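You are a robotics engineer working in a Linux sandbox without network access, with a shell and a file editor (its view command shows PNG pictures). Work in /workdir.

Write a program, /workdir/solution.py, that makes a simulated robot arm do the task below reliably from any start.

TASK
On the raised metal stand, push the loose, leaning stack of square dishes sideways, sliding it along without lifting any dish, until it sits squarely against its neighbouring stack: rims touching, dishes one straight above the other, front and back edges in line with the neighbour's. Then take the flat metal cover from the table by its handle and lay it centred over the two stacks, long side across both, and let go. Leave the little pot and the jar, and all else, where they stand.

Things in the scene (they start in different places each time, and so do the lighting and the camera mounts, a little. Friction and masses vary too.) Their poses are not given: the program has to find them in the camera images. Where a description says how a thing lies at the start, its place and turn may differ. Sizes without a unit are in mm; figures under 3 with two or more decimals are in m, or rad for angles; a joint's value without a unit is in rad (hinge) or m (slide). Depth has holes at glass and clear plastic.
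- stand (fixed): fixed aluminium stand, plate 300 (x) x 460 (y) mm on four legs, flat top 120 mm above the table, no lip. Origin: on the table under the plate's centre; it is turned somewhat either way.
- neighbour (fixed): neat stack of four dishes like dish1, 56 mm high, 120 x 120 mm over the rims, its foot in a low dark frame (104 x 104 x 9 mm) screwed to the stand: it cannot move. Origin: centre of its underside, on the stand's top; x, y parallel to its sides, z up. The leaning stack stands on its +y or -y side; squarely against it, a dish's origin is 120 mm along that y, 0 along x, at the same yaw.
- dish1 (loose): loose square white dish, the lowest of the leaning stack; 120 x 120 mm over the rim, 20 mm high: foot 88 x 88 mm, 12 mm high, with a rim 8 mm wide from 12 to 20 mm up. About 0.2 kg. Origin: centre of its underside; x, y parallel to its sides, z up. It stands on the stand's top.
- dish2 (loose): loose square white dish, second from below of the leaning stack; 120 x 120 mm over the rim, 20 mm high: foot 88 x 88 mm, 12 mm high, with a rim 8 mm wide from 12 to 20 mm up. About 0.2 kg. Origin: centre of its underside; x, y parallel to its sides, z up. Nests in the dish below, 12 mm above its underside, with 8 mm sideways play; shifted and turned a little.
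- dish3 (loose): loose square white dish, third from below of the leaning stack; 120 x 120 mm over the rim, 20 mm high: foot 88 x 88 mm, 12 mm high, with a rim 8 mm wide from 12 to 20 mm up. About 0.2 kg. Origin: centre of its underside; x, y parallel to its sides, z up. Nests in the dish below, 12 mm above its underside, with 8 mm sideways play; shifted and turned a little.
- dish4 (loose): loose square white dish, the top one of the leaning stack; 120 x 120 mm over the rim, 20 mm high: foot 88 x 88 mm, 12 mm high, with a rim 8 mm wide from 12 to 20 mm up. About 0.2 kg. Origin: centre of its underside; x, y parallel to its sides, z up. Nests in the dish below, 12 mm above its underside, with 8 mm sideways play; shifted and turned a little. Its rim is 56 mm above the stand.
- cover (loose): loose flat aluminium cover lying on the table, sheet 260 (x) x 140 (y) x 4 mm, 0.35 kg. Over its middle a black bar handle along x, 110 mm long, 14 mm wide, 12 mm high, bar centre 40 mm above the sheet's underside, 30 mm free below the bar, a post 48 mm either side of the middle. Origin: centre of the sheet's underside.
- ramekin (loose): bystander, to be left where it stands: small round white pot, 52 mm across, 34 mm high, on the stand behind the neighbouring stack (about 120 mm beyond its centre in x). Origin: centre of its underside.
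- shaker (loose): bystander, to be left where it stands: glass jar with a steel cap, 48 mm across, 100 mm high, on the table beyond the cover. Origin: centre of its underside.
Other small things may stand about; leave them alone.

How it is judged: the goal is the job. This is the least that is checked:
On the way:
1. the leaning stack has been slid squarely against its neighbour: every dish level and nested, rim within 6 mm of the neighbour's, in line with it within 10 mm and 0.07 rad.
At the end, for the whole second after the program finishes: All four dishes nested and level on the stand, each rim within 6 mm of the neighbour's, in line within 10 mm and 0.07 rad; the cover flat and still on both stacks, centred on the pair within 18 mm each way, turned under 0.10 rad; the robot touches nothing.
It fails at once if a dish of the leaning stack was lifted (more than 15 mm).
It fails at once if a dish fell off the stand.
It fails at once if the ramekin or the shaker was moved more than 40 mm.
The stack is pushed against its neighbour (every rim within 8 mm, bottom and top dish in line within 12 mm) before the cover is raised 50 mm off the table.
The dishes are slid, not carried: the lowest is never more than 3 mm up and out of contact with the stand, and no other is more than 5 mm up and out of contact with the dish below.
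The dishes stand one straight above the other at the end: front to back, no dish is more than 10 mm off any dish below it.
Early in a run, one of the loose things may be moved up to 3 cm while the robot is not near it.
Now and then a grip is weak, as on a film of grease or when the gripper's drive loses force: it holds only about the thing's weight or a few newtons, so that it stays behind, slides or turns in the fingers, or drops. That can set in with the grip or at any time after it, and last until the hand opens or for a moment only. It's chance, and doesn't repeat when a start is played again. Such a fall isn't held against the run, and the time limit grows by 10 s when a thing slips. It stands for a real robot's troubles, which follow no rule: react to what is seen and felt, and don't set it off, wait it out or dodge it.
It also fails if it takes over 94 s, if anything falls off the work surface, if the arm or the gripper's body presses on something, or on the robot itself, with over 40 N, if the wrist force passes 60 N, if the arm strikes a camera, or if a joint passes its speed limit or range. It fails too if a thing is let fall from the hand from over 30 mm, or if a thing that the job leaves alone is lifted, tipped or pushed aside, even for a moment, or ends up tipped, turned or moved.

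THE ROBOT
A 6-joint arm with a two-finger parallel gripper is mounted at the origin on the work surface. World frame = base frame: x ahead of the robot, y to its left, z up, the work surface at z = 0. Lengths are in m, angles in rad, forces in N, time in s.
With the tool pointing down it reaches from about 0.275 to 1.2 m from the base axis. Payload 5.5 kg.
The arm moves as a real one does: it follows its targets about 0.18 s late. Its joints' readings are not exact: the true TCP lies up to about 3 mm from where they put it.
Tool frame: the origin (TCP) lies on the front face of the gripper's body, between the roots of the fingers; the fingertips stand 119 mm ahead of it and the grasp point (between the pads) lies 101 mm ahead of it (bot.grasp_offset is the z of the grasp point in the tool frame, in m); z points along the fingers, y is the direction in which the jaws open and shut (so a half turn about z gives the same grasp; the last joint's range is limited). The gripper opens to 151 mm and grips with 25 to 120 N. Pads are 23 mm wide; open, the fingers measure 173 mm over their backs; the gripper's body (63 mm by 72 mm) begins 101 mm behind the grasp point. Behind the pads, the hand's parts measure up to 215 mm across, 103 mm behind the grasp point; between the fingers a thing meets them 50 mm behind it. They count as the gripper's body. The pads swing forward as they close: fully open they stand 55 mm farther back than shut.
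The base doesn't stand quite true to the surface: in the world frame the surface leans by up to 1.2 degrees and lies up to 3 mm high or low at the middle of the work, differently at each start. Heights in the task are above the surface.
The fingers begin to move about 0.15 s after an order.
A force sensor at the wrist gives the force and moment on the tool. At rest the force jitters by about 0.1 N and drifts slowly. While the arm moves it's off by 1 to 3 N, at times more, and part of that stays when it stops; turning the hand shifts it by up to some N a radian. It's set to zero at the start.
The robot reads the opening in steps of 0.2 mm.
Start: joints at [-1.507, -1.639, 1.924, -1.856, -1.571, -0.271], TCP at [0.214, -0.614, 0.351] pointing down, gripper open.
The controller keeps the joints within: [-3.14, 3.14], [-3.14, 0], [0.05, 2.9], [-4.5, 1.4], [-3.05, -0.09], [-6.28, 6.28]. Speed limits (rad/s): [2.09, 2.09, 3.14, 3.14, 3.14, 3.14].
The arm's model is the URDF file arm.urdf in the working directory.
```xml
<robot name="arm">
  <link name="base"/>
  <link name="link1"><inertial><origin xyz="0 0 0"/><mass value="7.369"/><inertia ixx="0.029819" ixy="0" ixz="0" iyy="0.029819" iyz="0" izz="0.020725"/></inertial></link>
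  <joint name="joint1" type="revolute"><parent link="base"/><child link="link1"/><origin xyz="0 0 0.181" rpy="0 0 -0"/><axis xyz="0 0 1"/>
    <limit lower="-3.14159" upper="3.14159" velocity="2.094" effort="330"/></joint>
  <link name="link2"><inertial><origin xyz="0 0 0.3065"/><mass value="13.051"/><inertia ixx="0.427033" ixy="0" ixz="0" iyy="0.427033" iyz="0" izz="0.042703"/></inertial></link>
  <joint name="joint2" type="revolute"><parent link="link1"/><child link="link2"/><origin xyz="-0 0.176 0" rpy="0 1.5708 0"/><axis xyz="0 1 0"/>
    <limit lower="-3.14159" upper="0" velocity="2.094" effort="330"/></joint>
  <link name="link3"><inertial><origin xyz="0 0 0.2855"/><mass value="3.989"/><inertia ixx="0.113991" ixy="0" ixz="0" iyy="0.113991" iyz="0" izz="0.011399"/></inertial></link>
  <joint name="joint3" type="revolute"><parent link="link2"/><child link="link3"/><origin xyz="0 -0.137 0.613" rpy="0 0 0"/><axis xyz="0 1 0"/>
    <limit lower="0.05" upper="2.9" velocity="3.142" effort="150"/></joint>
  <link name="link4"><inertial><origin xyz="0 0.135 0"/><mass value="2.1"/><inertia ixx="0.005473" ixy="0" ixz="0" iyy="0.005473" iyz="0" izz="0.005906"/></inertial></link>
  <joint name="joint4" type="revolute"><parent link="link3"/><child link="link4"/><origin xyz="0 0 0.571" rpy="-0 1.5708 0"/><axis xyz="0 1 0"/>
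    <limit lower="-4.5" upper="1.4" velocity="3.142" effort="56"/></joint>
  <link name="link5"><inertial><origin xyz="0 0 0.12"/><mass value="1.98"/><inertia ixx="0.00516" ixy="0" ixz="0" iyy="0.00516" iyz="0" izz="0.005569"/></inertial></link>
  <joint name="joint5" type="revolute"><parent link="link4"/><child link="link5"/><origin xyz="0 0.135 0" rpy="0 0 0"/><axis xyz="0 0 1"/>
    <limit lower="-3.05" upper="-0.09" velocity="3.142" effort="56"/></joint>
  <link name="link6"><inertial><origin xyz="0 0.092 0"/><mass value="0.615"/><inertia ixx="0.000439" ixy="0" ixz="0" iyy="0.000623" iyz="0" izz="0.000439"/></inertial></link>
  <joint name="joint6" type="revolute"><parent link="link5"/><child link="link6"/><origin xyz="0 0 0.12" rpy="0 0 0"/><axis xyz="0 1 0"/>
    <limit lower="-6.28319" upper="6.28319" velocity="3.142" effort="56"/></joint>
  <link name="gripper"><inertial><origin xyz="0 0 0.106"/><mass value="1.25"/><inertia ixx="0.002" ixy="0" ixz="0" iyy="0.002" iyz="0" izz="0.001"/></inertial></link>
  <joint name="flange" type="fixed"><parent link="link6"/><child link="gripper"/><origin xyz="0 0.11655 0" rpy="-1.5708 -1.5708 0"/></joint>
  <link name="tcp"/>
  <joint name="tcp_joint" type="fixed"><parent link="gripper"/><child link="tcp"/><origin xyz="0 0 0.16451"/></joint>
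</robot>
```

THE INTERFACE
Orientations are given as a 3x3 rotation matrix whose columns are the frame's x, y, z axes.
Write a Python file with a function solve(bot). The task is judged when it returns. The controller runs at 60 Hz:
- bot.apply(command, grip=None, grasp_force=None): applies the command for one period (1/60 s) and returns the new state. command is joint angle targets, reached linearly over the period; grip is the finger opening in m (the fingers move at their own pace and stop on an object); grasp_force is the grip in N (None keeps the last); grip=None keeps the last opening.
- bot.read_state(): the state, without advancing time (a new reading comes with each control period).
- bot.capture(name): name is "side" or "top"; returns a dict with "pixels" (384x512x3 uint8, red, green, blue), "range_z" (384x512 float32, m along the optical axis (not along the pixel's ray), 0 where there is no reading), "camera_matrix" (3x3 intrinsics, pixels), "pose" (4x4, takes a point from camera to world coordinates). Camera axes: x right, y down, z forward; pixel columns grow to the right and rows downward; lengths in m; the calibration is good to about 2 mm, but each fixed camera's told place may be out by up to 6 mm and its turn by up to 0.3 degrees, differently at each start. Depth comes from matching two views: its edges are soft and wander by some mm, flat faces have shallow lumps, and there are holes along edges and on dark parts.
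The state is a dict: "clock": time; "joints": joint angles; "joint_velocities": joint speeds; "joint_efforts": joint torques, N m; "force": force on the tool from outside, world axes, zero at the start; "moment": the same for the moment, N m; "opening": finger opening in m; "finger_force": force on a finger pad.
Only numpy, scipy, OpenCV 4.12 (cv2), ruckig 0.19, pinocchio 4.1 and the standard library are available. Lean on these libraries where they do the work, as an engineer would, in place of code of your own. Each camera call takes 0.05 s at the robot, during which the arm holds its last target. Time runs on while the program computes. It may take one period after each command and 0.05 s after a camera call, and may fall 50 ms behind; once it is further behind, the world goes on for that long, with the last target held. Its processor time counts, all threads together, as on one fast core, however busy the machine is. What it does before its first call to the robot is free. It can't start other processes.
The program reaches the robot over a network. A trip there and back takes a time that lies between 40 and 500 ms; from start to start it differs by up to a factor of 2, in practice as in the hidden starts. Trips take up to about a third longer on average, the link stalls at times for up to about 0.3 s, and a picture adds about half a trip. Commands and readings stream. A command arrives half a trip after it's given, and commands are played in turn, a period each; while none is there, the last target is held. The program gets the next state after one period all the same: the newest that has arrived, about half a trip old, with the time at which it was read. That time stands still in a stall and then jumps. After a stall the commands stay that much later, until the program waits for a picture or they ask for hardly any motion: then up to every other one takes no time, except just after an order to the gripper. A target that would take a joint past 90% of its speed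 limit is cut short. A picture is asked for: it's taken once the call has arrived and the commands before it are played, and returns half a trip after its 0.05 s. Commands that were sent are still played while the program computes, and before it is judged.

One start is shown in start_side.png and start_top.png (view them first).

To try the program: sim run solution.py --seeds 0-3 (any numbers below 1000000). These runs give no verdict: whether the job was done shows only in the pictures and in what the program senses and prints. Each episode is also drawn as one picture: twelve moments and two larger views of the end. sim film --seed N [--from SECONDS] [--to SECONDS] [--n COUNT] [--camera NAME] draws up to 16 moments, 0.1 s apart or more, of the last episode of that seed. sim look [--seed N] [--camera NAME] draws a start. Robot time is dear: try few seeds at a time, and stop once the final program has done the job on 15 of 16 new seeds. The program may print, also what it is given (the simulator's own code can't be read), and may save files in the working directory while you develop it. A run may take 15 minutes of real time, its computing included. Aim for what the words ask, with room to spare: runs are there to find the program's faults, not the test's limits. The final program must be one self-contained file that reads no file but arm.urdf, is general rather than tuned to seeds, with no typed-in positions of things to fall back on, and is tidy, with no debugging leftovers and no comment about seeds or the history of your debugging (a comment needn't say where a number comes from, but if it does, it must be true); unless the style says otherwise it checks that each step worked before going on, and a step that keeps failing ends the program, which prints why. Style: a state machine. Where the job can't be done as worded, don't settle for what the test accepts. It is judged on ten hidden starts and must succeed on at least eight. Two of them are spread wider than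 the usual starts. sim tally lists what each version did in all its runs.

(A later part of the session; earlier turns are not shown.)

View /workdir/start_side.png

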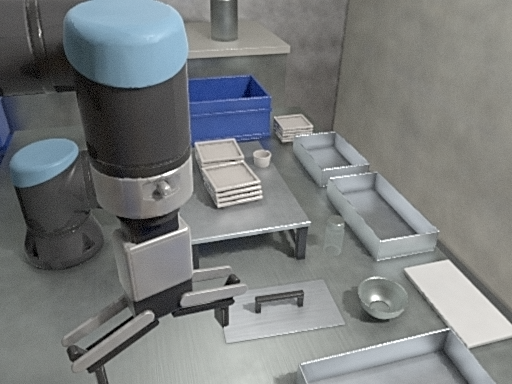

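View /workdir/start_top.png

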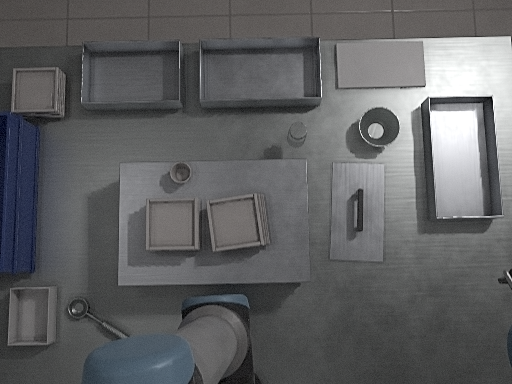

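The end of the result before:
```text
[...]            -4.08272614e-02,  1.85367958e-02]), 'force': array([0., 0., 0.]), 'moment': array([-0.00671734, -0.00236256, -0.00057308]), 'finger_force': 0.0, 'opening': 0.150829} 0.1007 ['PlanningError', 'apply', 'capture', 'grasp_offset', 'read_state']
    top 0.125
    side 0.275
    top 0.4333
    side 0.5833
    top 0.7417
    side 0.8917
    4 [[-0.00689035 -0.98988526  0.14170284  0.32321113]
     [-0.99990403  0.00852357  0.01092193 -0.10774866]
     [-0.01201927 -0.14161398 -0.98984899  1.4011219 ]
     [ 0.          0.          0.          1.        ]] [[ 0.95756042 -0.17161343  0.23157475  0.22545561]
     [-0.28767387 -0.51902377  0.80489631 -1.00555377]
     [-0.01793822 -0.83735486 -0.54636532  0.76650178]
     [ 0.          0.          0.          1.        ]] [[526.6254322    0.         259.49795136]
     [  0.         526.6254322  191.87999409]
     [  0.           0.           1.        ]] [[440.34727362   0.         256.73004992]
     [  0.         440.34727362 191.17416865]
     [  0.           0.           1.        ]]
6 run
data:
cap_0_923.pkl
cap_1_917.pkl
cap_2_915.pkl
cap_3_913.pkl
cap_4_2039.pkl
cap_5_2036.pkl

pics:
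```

```bash
cd /workdir; cd data; mv cap_3_* s0.pkl; mv cap_2_* s1.pkl; mv cap_1_* s2.pkl; mv cap_0_* s3.pkl; mv cap_5_* s4.pkl; mv cap_4_* s5.pkl; cd ..
cat > v.py <<'E'
import pickle,numpy as np,cv2
def cloud(c):
    K=c['camera_matrix'];z=c['range_z'];v,u=np.mgrid[:384,:512]
    P=np.stack([(u-K[0,2])/K[0,0]*z,(v-K[1,2])/K[1,1]*z,z],-1)
    return P@c['pose'][:3,:3].T+c['pose'][:3,3]
if __name__=='__main__':
  D=[pickle.load(open(f'data/s{i}.pkl','rb')) for i in range(6)]
  for cam in('top','side'):
    im=[cv2.cvtColor(d[cam][0]['pixels'],cv2.COLOR_RGB2BGR) for d in D]
    cv2.imwrite(f'pics/{cam}.png',np.vstack([np.hstack(im[:3]),np.hstack(im[3:])]))
    im=[]
    for d in D:
        z=cloud(d[cam][0])[...,2]
        a=cv2.applyColorMap(np.clip((z+.02)/.22*255,0,255).astype('u1'),cv2.COLORMAP_TURBO);a[d[cam][0]['range_z']==0]=0
        im.append(a)
    cv2.imwrite(f'pics/{cam}z.png',np.vstack([np.hstack(im[:3]),np.hstack(im[3:])]))
E
python3 v.py
```

View /workdir/pics/top.png

View /workdir/pics/topz.png

View /workdir/pics/side.png

View /workdir/pics/sidez.png

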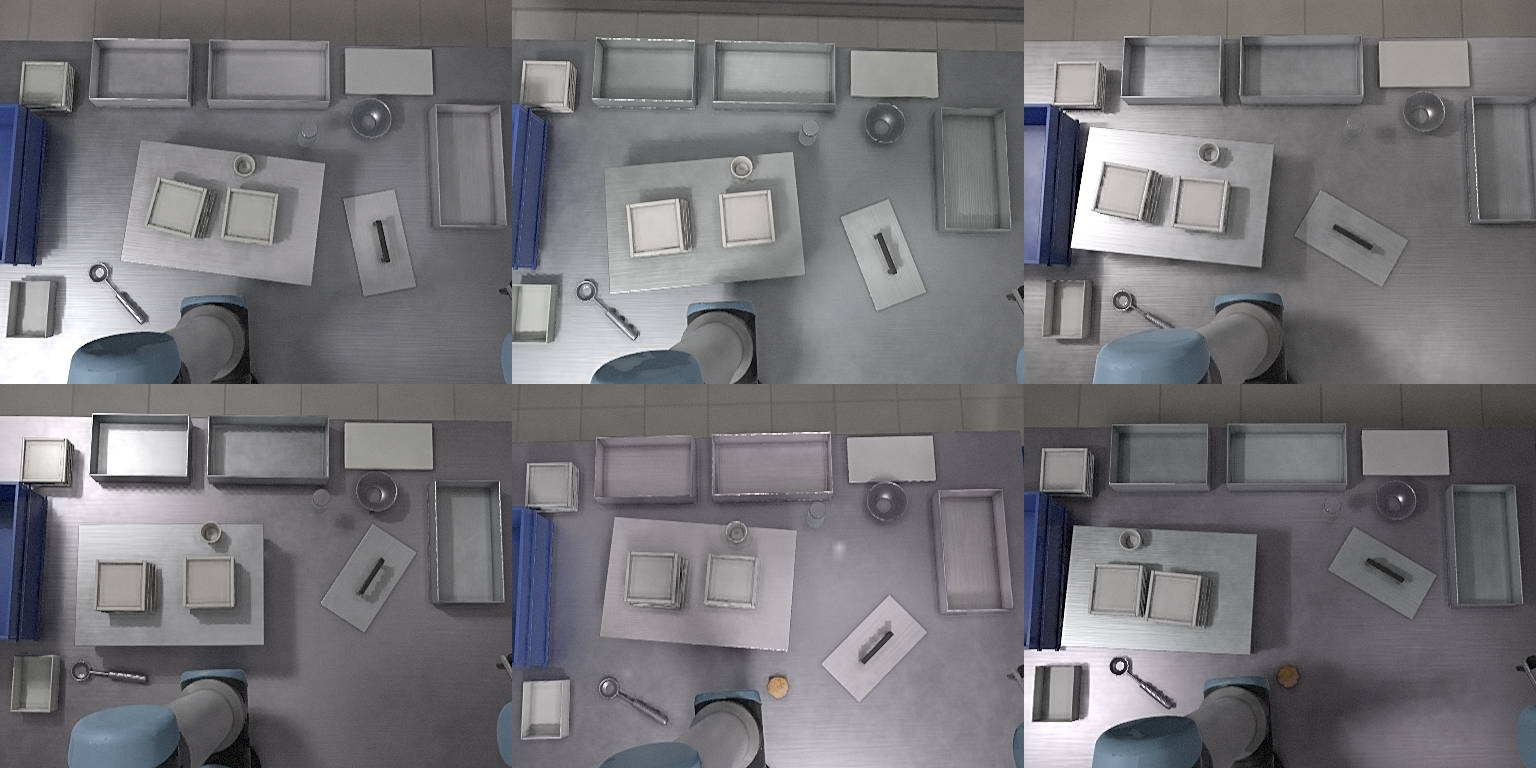

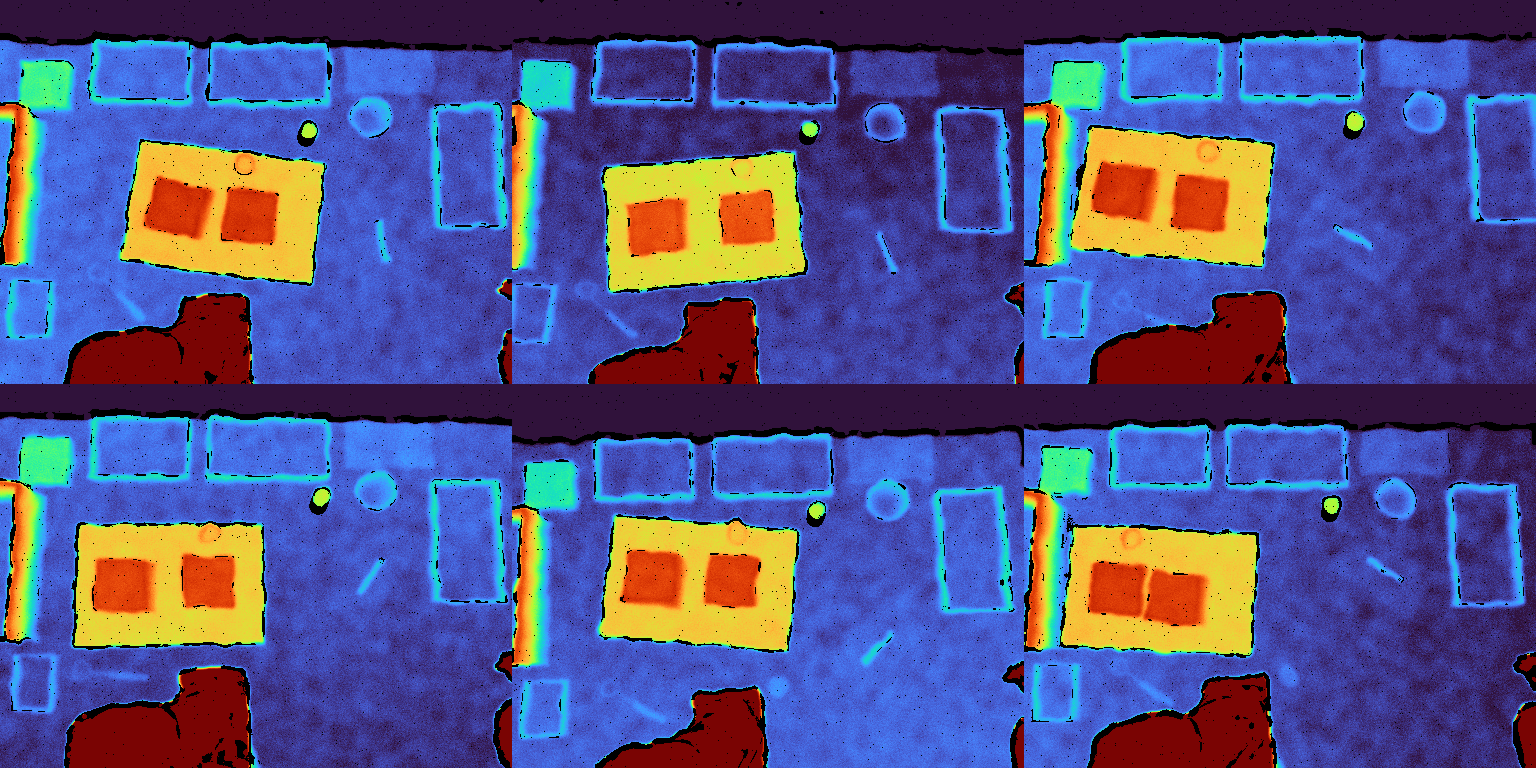

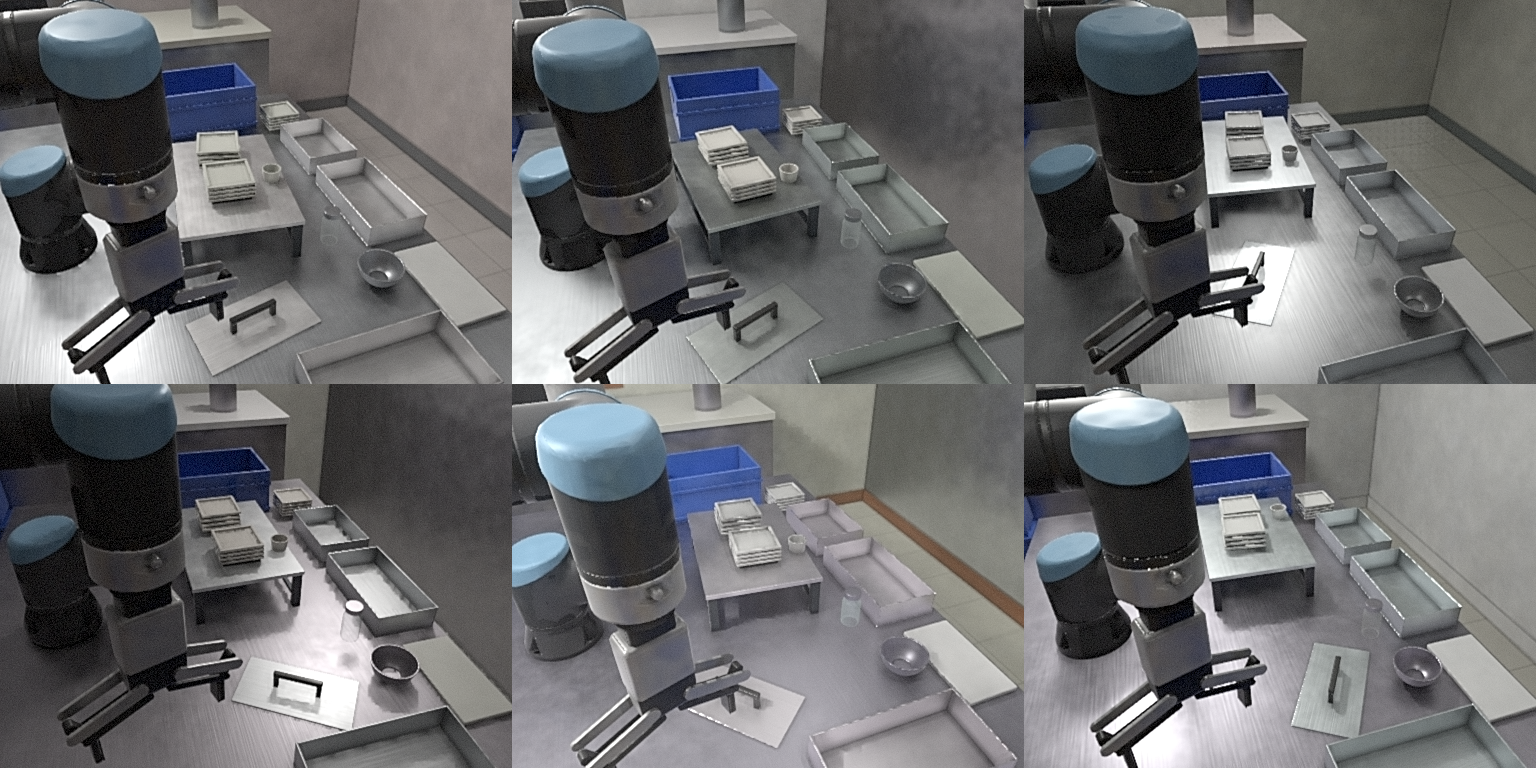

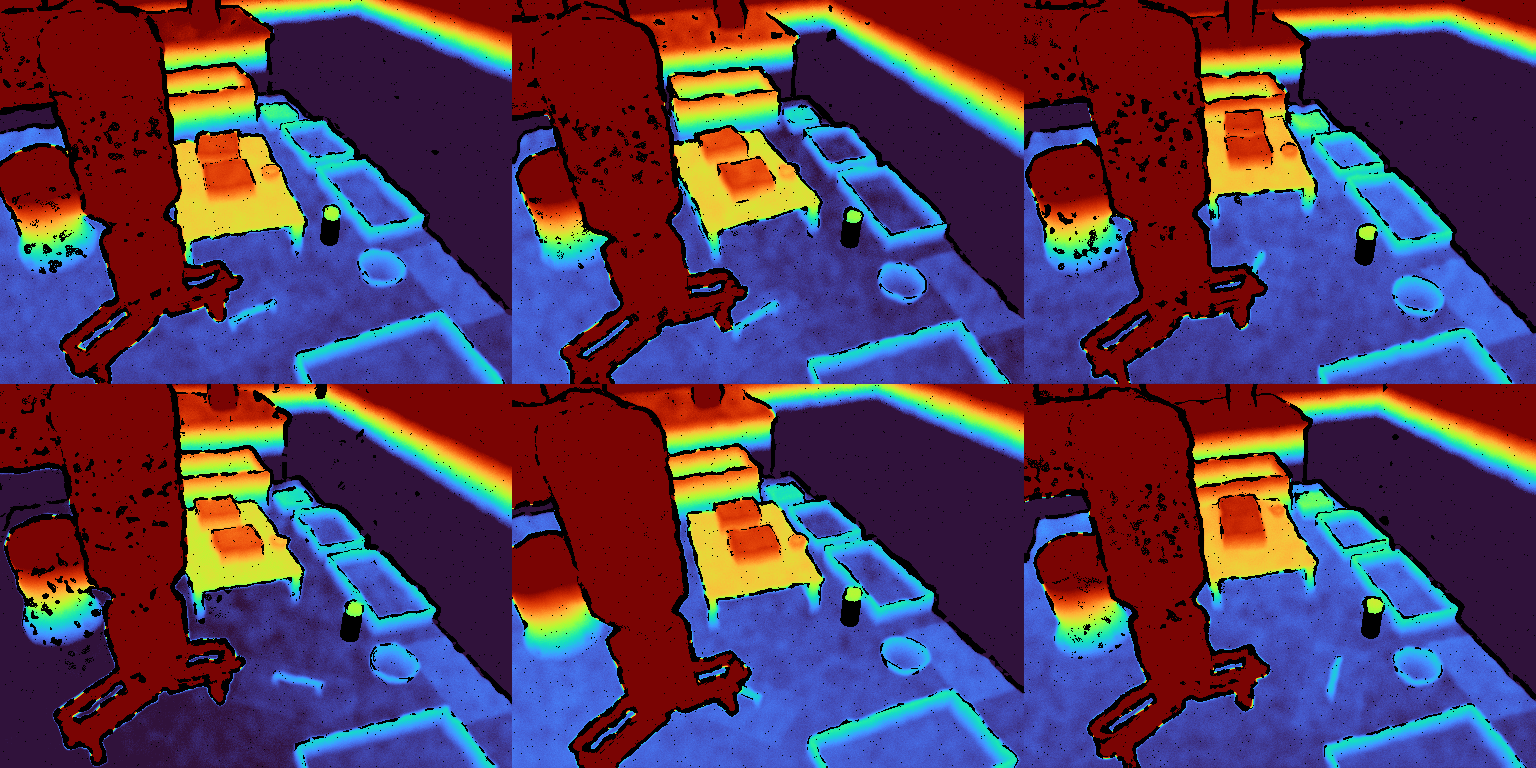

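```bash
cd /workdir; cat > v2.py <<'E'
from v import *
D=[pickle.load(open(f'data/s{i}.pkl','rb')) for i in range(6)]
ims=[]
for d in D:
    c=d['top'][0];P=cloud(c)
    m=(P[...,2]>.16)&(P[...,2]<.2)&(P[...,0]>.35)&(P[...,1]<.3)
    v,u=np.nonzero(m);u0,v0=int(np.median(u)),int(np.median(v))
    im=np.mean([x['pixels'] for x in d['top']],0).astype('u1')[v0-50:v0+50,u0-90:u0+90,::-1]
    ims.append(cv2.resize(im,None,fx=4.5,fy=4.5,interpolation=cv2.INTER_CUBIC))
    z=np.array([x['range_z'] for x in d['top']]);ok=(z>0).all(0)
    print(np.median(z.std(0)[ok]), P[v0,u0], np.std(np.array([x['pixels'] for x in d['top']]),0).mean())
cv2.imwrite('pics/z.png',np.vstack([np.hstack(ims[i:i+2]) for i in(0,2,4)]))
im=np.mean([x['pixels'] for x in D[3]['side']],0).astype('u1')[200:384,30:290,::-1]
cv2.imwrite('pics/g.png',cv2.resize(im,None,fx=4,fy=4,interpolation=cv2.INTER_CUBIC))
E
python3 v2.py; ls 6 run pics/* 2>/dev/null; ls
```

View /workdir/pics/z.png

View /workdir/pics/g.png

```text
0.0024110747 [0.45706756 0.04582773 0.16418441] 1.7857507716398473
0.002420532 [0.42543008 0.15044885 0.16017643] 1.6391416588978072
0.0023374863 [0.47893411 0.15827348 0.17380123] 1.690006045903961
0.002388039 [0.46279531 0.17963387 0.17036514] 1.8768436696921877
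0.002500471 [0.52279094 0.13663633 0.16812776] 1.6671672718837074
0.0024537386 [0.45381696 0.1918361  0.17214382] 2.0343171634982777
pics/g.png
pics/side.png
pics/sidez.png
pics/top.png
pics/topz.png
pics/z.png
arm.urdf
cap.py
data
pics
start_side.png
start_top.png
v.py
v2.py
```

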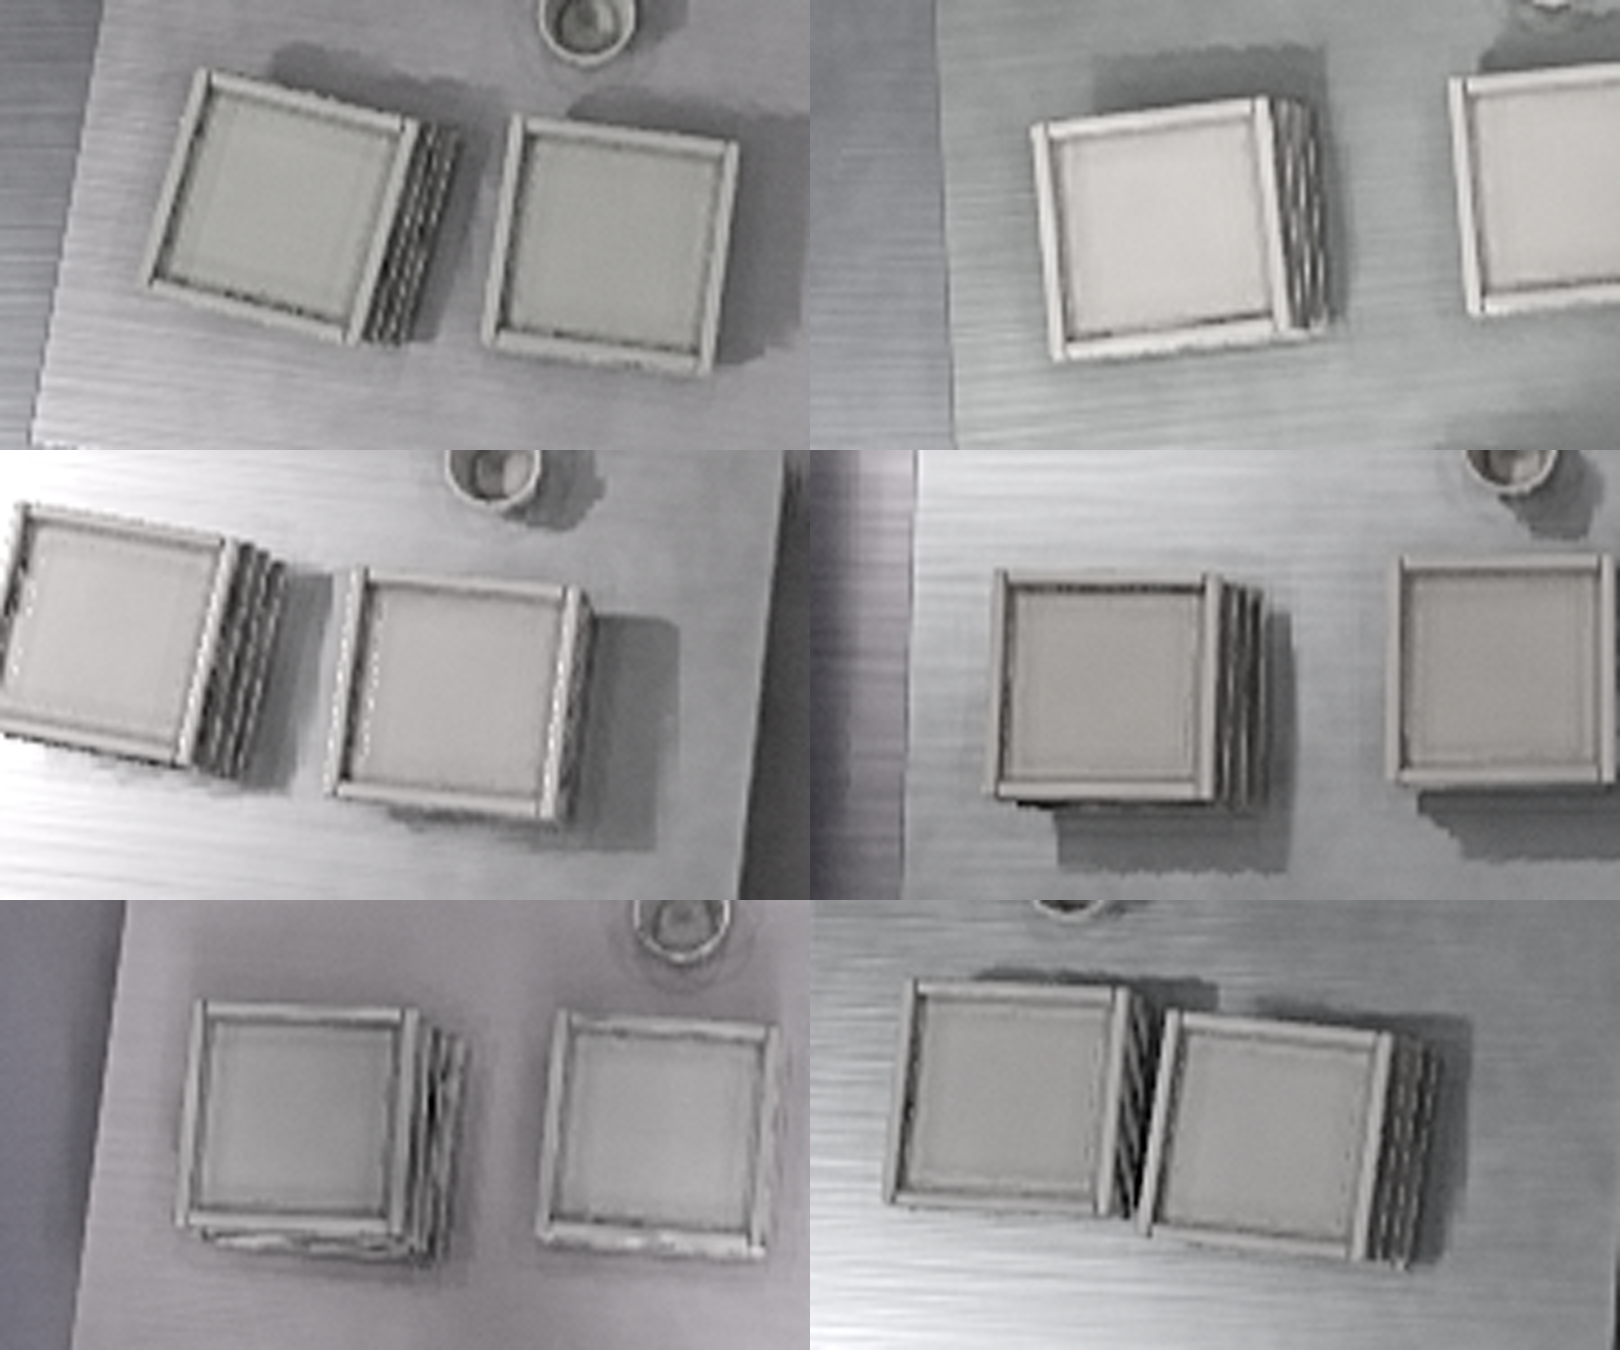

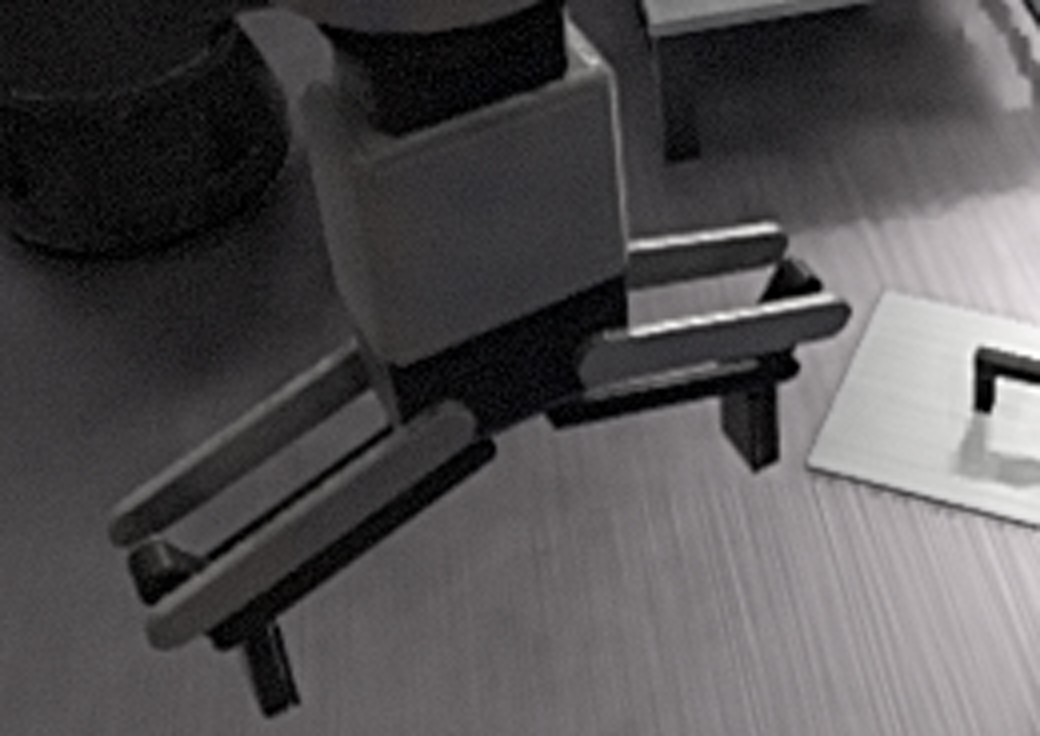

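```bash
cd /workdir; cat > exp1.py <<'E'
import numpy as np, pickle, pinocchio as pin
from scipy.spatial.transform import Rotation as Ro
M=pin.buildModelFromUrdf('arm.urdf');Dt=M.createData();F=M.getFrameId('tcp')
def fk(q):
    pin.framesForwardKinematics(M,Dt,np.asarray(q));T=Dt.oMf[F];return T.translation.copy(),T.rotation.copy()
def ik(p,R,q):
    q=q.copy()
    for _ in range(30):
        a,B=fk(q);e=np.r_[p-a,pin.log3(R@B.T)]
        if abs(e).max()<1e-6:break
        q+=np.linalg.solve(pin.computeFrameJacobian(M,Dt,q,F,pin.LOCAL_WORLD_ALIGNED),e)
    return q
def solve(bot):
    log=[];S={'q':bot.read_state()['joints'].copy()};out={}
    def ap(tag,**k):
        s=bot.apply(S['q'],**k);log.append((tag,s,S['q'].copy()));return s
    def mv(p,R,T):
        p0,R0=fk(S['q']);w=pin.log3(R@R0.T);n=int(T*60)
        for i in range(1,n+1):
            t=i/n;t=t**3*(10-15*t+6*t*t)
            S['q']=ik(p0+(p-p0)*t,pin.exp3(w*t)@R0,S['q']);ap('mv')
        for i in range(30):ap('w')
    print(fk(S['q']))
    c=bot.capture('side');T=c['pose'];C=T[:3,:3]
    z=C[:,1];y=C[:,0]
    if y@fk(S['q'])[1][:,1]<0:y=-y
    R=np.c_[np.cross(y,z),y,z]
    p=T[:3,3]+C[:,2]*.36-z*.06
    mv(p,R,2)
    out['im']=[]
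    for g in(.151,.14,.12,.08,.04,0.014,0):
        for i in range(55):s=ap('g%g'%g,grip=g,grasp_force=25)
        out['im'].append((s,bot.capture('side')))
    mv(p,R@Ro.from_euler('z',-np.pi/2).as_matrix(),2)
    for g in(0,.08):
        for i in range(60):s=ap('h%g'%g,grip=g)
        out['im'].append((s,bot.capture('side')))
    Rd=np.array([[0,1,0],[1,0,0],[0,0,-1.]])
    Rd=Rd@Ro.from_euler('z',0).as_matrix()
    if Rd[:,1]@R[:,1]<0: Rd=Rd@np.diag([-1,-1,1])
    mv(np.array([.3,-.5,.4]),Rd,2.5)
    for g,zt in((0,.119),(.07,.11),(.12,.092),(.151,.064)):
        ap('x',grip=g)
        mv(np.array([.2,-.45,zt+.03]),Rd,1.8)
        s=ap('x');f0=s['force'];p=fk(S['q'])[0]
        for i in range(500):
            p[2]-=.008/60;S['q']=ik(p,Rd,S['q']);s=ap('t%g'%g)
            if np.linalg.norm(s['force']-f0)>3:break
        print(g,s['opening'],'cmd',p,'meas',fk(s['joints'])[0],s['force']-f0)
        for i in range(40):s=ap('t%g'%g)
        print('   held',s['opening'],fk(s['joints'])[0],s['force']-f0)
        mv(p+[0,0,.08],Rd,.8)
    out['log']=log
    pickle.dump(out,open('/workdir/data/exp1.pkl','wb'))
E
sim run exp1.py --seeds 1
cat > v3.py <<'E'
from v import *
from exp1 import fk
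o=pickle.load(open('data/exp1.pkl','rb'));ims=[]
for s,c in o['im']:
    p,R=fk(s['joints']);T=np.linalg.inv(c['pose']);K=c['camera_matrix']
    im=(255*(c['pixels'][...,::-1]/255.)**.6).astype('u1').copy()
    def pr(x):
        a=K@(T[:3,:3]@(p+R@x)+T[:3,3]);return tuple(int(round(v)) for v in a[:2]/a[2])
    for z in np.arange(0,.161,.02):
        for y in np.arange(-.12,.121,.02):
            cv2.circle(im,pr(np.array([0,y,z]) if len(ims)<7 else np.array([y,0,z])),0,(0,0,255),2 if abs(z)<1e-4 or abs(y)<1e-4 else 1)
    cv2.putText(im,str(round(s['opening'],4)),(100,100),0,.5,(0,255,0))
    ims.append(cv2.resize(im[70:330,90:420],None,fx=1.8,fy=1.8,interpolation=cv2.INTER_CUBIC))
cv2.imwrite('pics/g.png',np.vstack([np.hstack(ims[i:i+3]) for i in(0,3,6)]))
E
python3 v3.py
```

View /workdir/pics/g.png

```text
seed 1: stopped at 23.52 s: the force at the wrist passed 60 N (23.52 s)
  peaks (forces smoothed over 0.04 s; joint_speed as a share of its limit): {'wrist_N': 61.68, 'joint_speed': 0.46}
  printed:
    (array([ 0.21357816, -0.61393115,  0.35070128]), array([[ 3.28572251e-01, -9.44478838e-01,  1.29194290e-06],
           [-9.44478838e-01, -3.28572251e-01,  1.87636684e-06],
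           [-1.34769218e-06, -1.83673480e-06, -1.00000000e+00]]))
    0 0.0 cmd [ 0.2        -0.45        0.12366667] meas [ 0.20001146 -0.44998159  0.12557176] [-0.25453875  0.97492219  3.43217461]
seed 1 drawn, picture: /workdir/pics/film_7_1.png
1 run
Traceback (most recent call last):
  File "/workdir/v3.py", line 3, in <module>
    o=pickle.load(open('data/exp1.pkl','rb'));ims=[]
                  ~~~~^^^^^^^^^^^^^^^^^^^^^^
FileNotFoundError: [Errno 2] No such file or directory: 'data/exp1.pkl'
```

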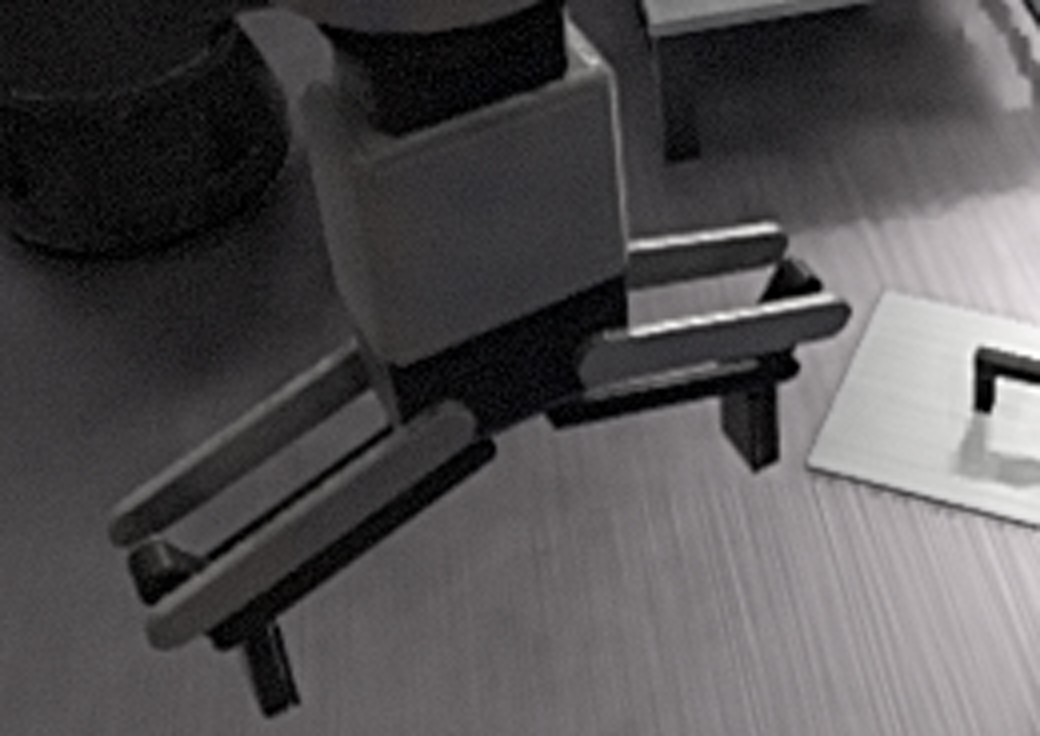

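```bash
cd /workdir; python3 - <<'E'
s=open('exp1.py').read()
a=s.index("    for g,zt in")
s=s[:a]+'''    out['log']=log
    def save():pickle.dump(out,open('/workdir/data/exp1.pkl','wb'))
    save()
    for g,zt,v in((0,.128,.002),(0,.130,.004),(.07,.124,.003),(.12,.108,.003)):
        ap('x',grip=g)
        mv(np.array([.2,-.45,zt]),Rd,1.8)
        s=ap('x');f0=s['force'];p=fk(S['q'])[0]
        for i in range(700):
            p[2]-=v/60;S['q']=ik(p,Rd,S['q']);s=ap('t%g_%g'%(g,v))
            if np.linalg.norm(s['force']-f0)>2:break
        print(g,s['opening'],'cmd',p,'meas',fk(s['joints'])[0],s['force']-f0)
        p[2]=fk(s['joints'])[0][2]+.0005;S['q']=ik(p,Rd,S['q'])
        for i in range(40):s=ap('t%g_%g'%(g,v))
        print('   held',s['opening'],fk(s['joints'])[0],s['force']-f0)
        mv(p+[0,0,.05],Rd,.6);save()
'''
open('exp1.py','w').write(s)
E
sim run exp1.py --seeds 1; python3 v3.py
```

View /workdir/pics/g.png

```text
seed 1: ran (44.04 s)
  peaks (forces smoothed over 0.04 s; joint_speed as a share of its limit): {'wrist_N': 38.95, 'joint_speed': 0.46}
  printed:
    (array([ 0.21357816, -0.61393115,  0.35070128]), array([[ 3.28572251e-01, -9.44478838e-01,  1.29194290e-06],
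           [-9.44478838e-01, -3.28572251e-01,  1.87636684e-06],
           [-1.34769218e-06, -1.83673480e-06, -1.00000000e+00]]))
    0 0.0 cmd [ 0.2    -0.45    0.1251] meas [ 0.200018   -0.45001467  0.12560216] [0.14619083 1.19618521 3.11021793]
       held 0.0 [ 0.20000281 -0.44999475  0.12610726] [ 0.10862933 -0.05489816  0.15737281]
    0 0.0 cmd [ 0.2        -0.45        0.12420036] meas [ 0.19995879 -0.45000373  0.12554254] [-0.34670226  1.45875525  3.87726628]
       held 0.0 [ 0.20000391 -0.45001304  0.12602153] [-0.1683621   0.0700563  -0.14049274]
    0.07 0.070035 cmd [ 0.2        -0.45        0.11725041] meas [ 0.20000795 -0.45002192  0.117997  ] [-0.45911658  2.04844238  3.83055083]
       held 0.070035 [ 0.19999383 -0.4499903   0.11849395] [-0.26183147  0.18280185  0.04066292]
    0.12 0.119973 cmd [ 0.2        -0.45        0.09820047] meas [ 0.20000364 -0.45000383  0.09918807] [-0.00878889  1.40512097  3.49665623]
       held 0.119973 [ 0.19999758 -0.44999198  0.09965696] [-0.52311345  0.23055866  0.42485538]
seed 1 drawn, picture: /workdir/pics/film_8_1.png
1 run
```

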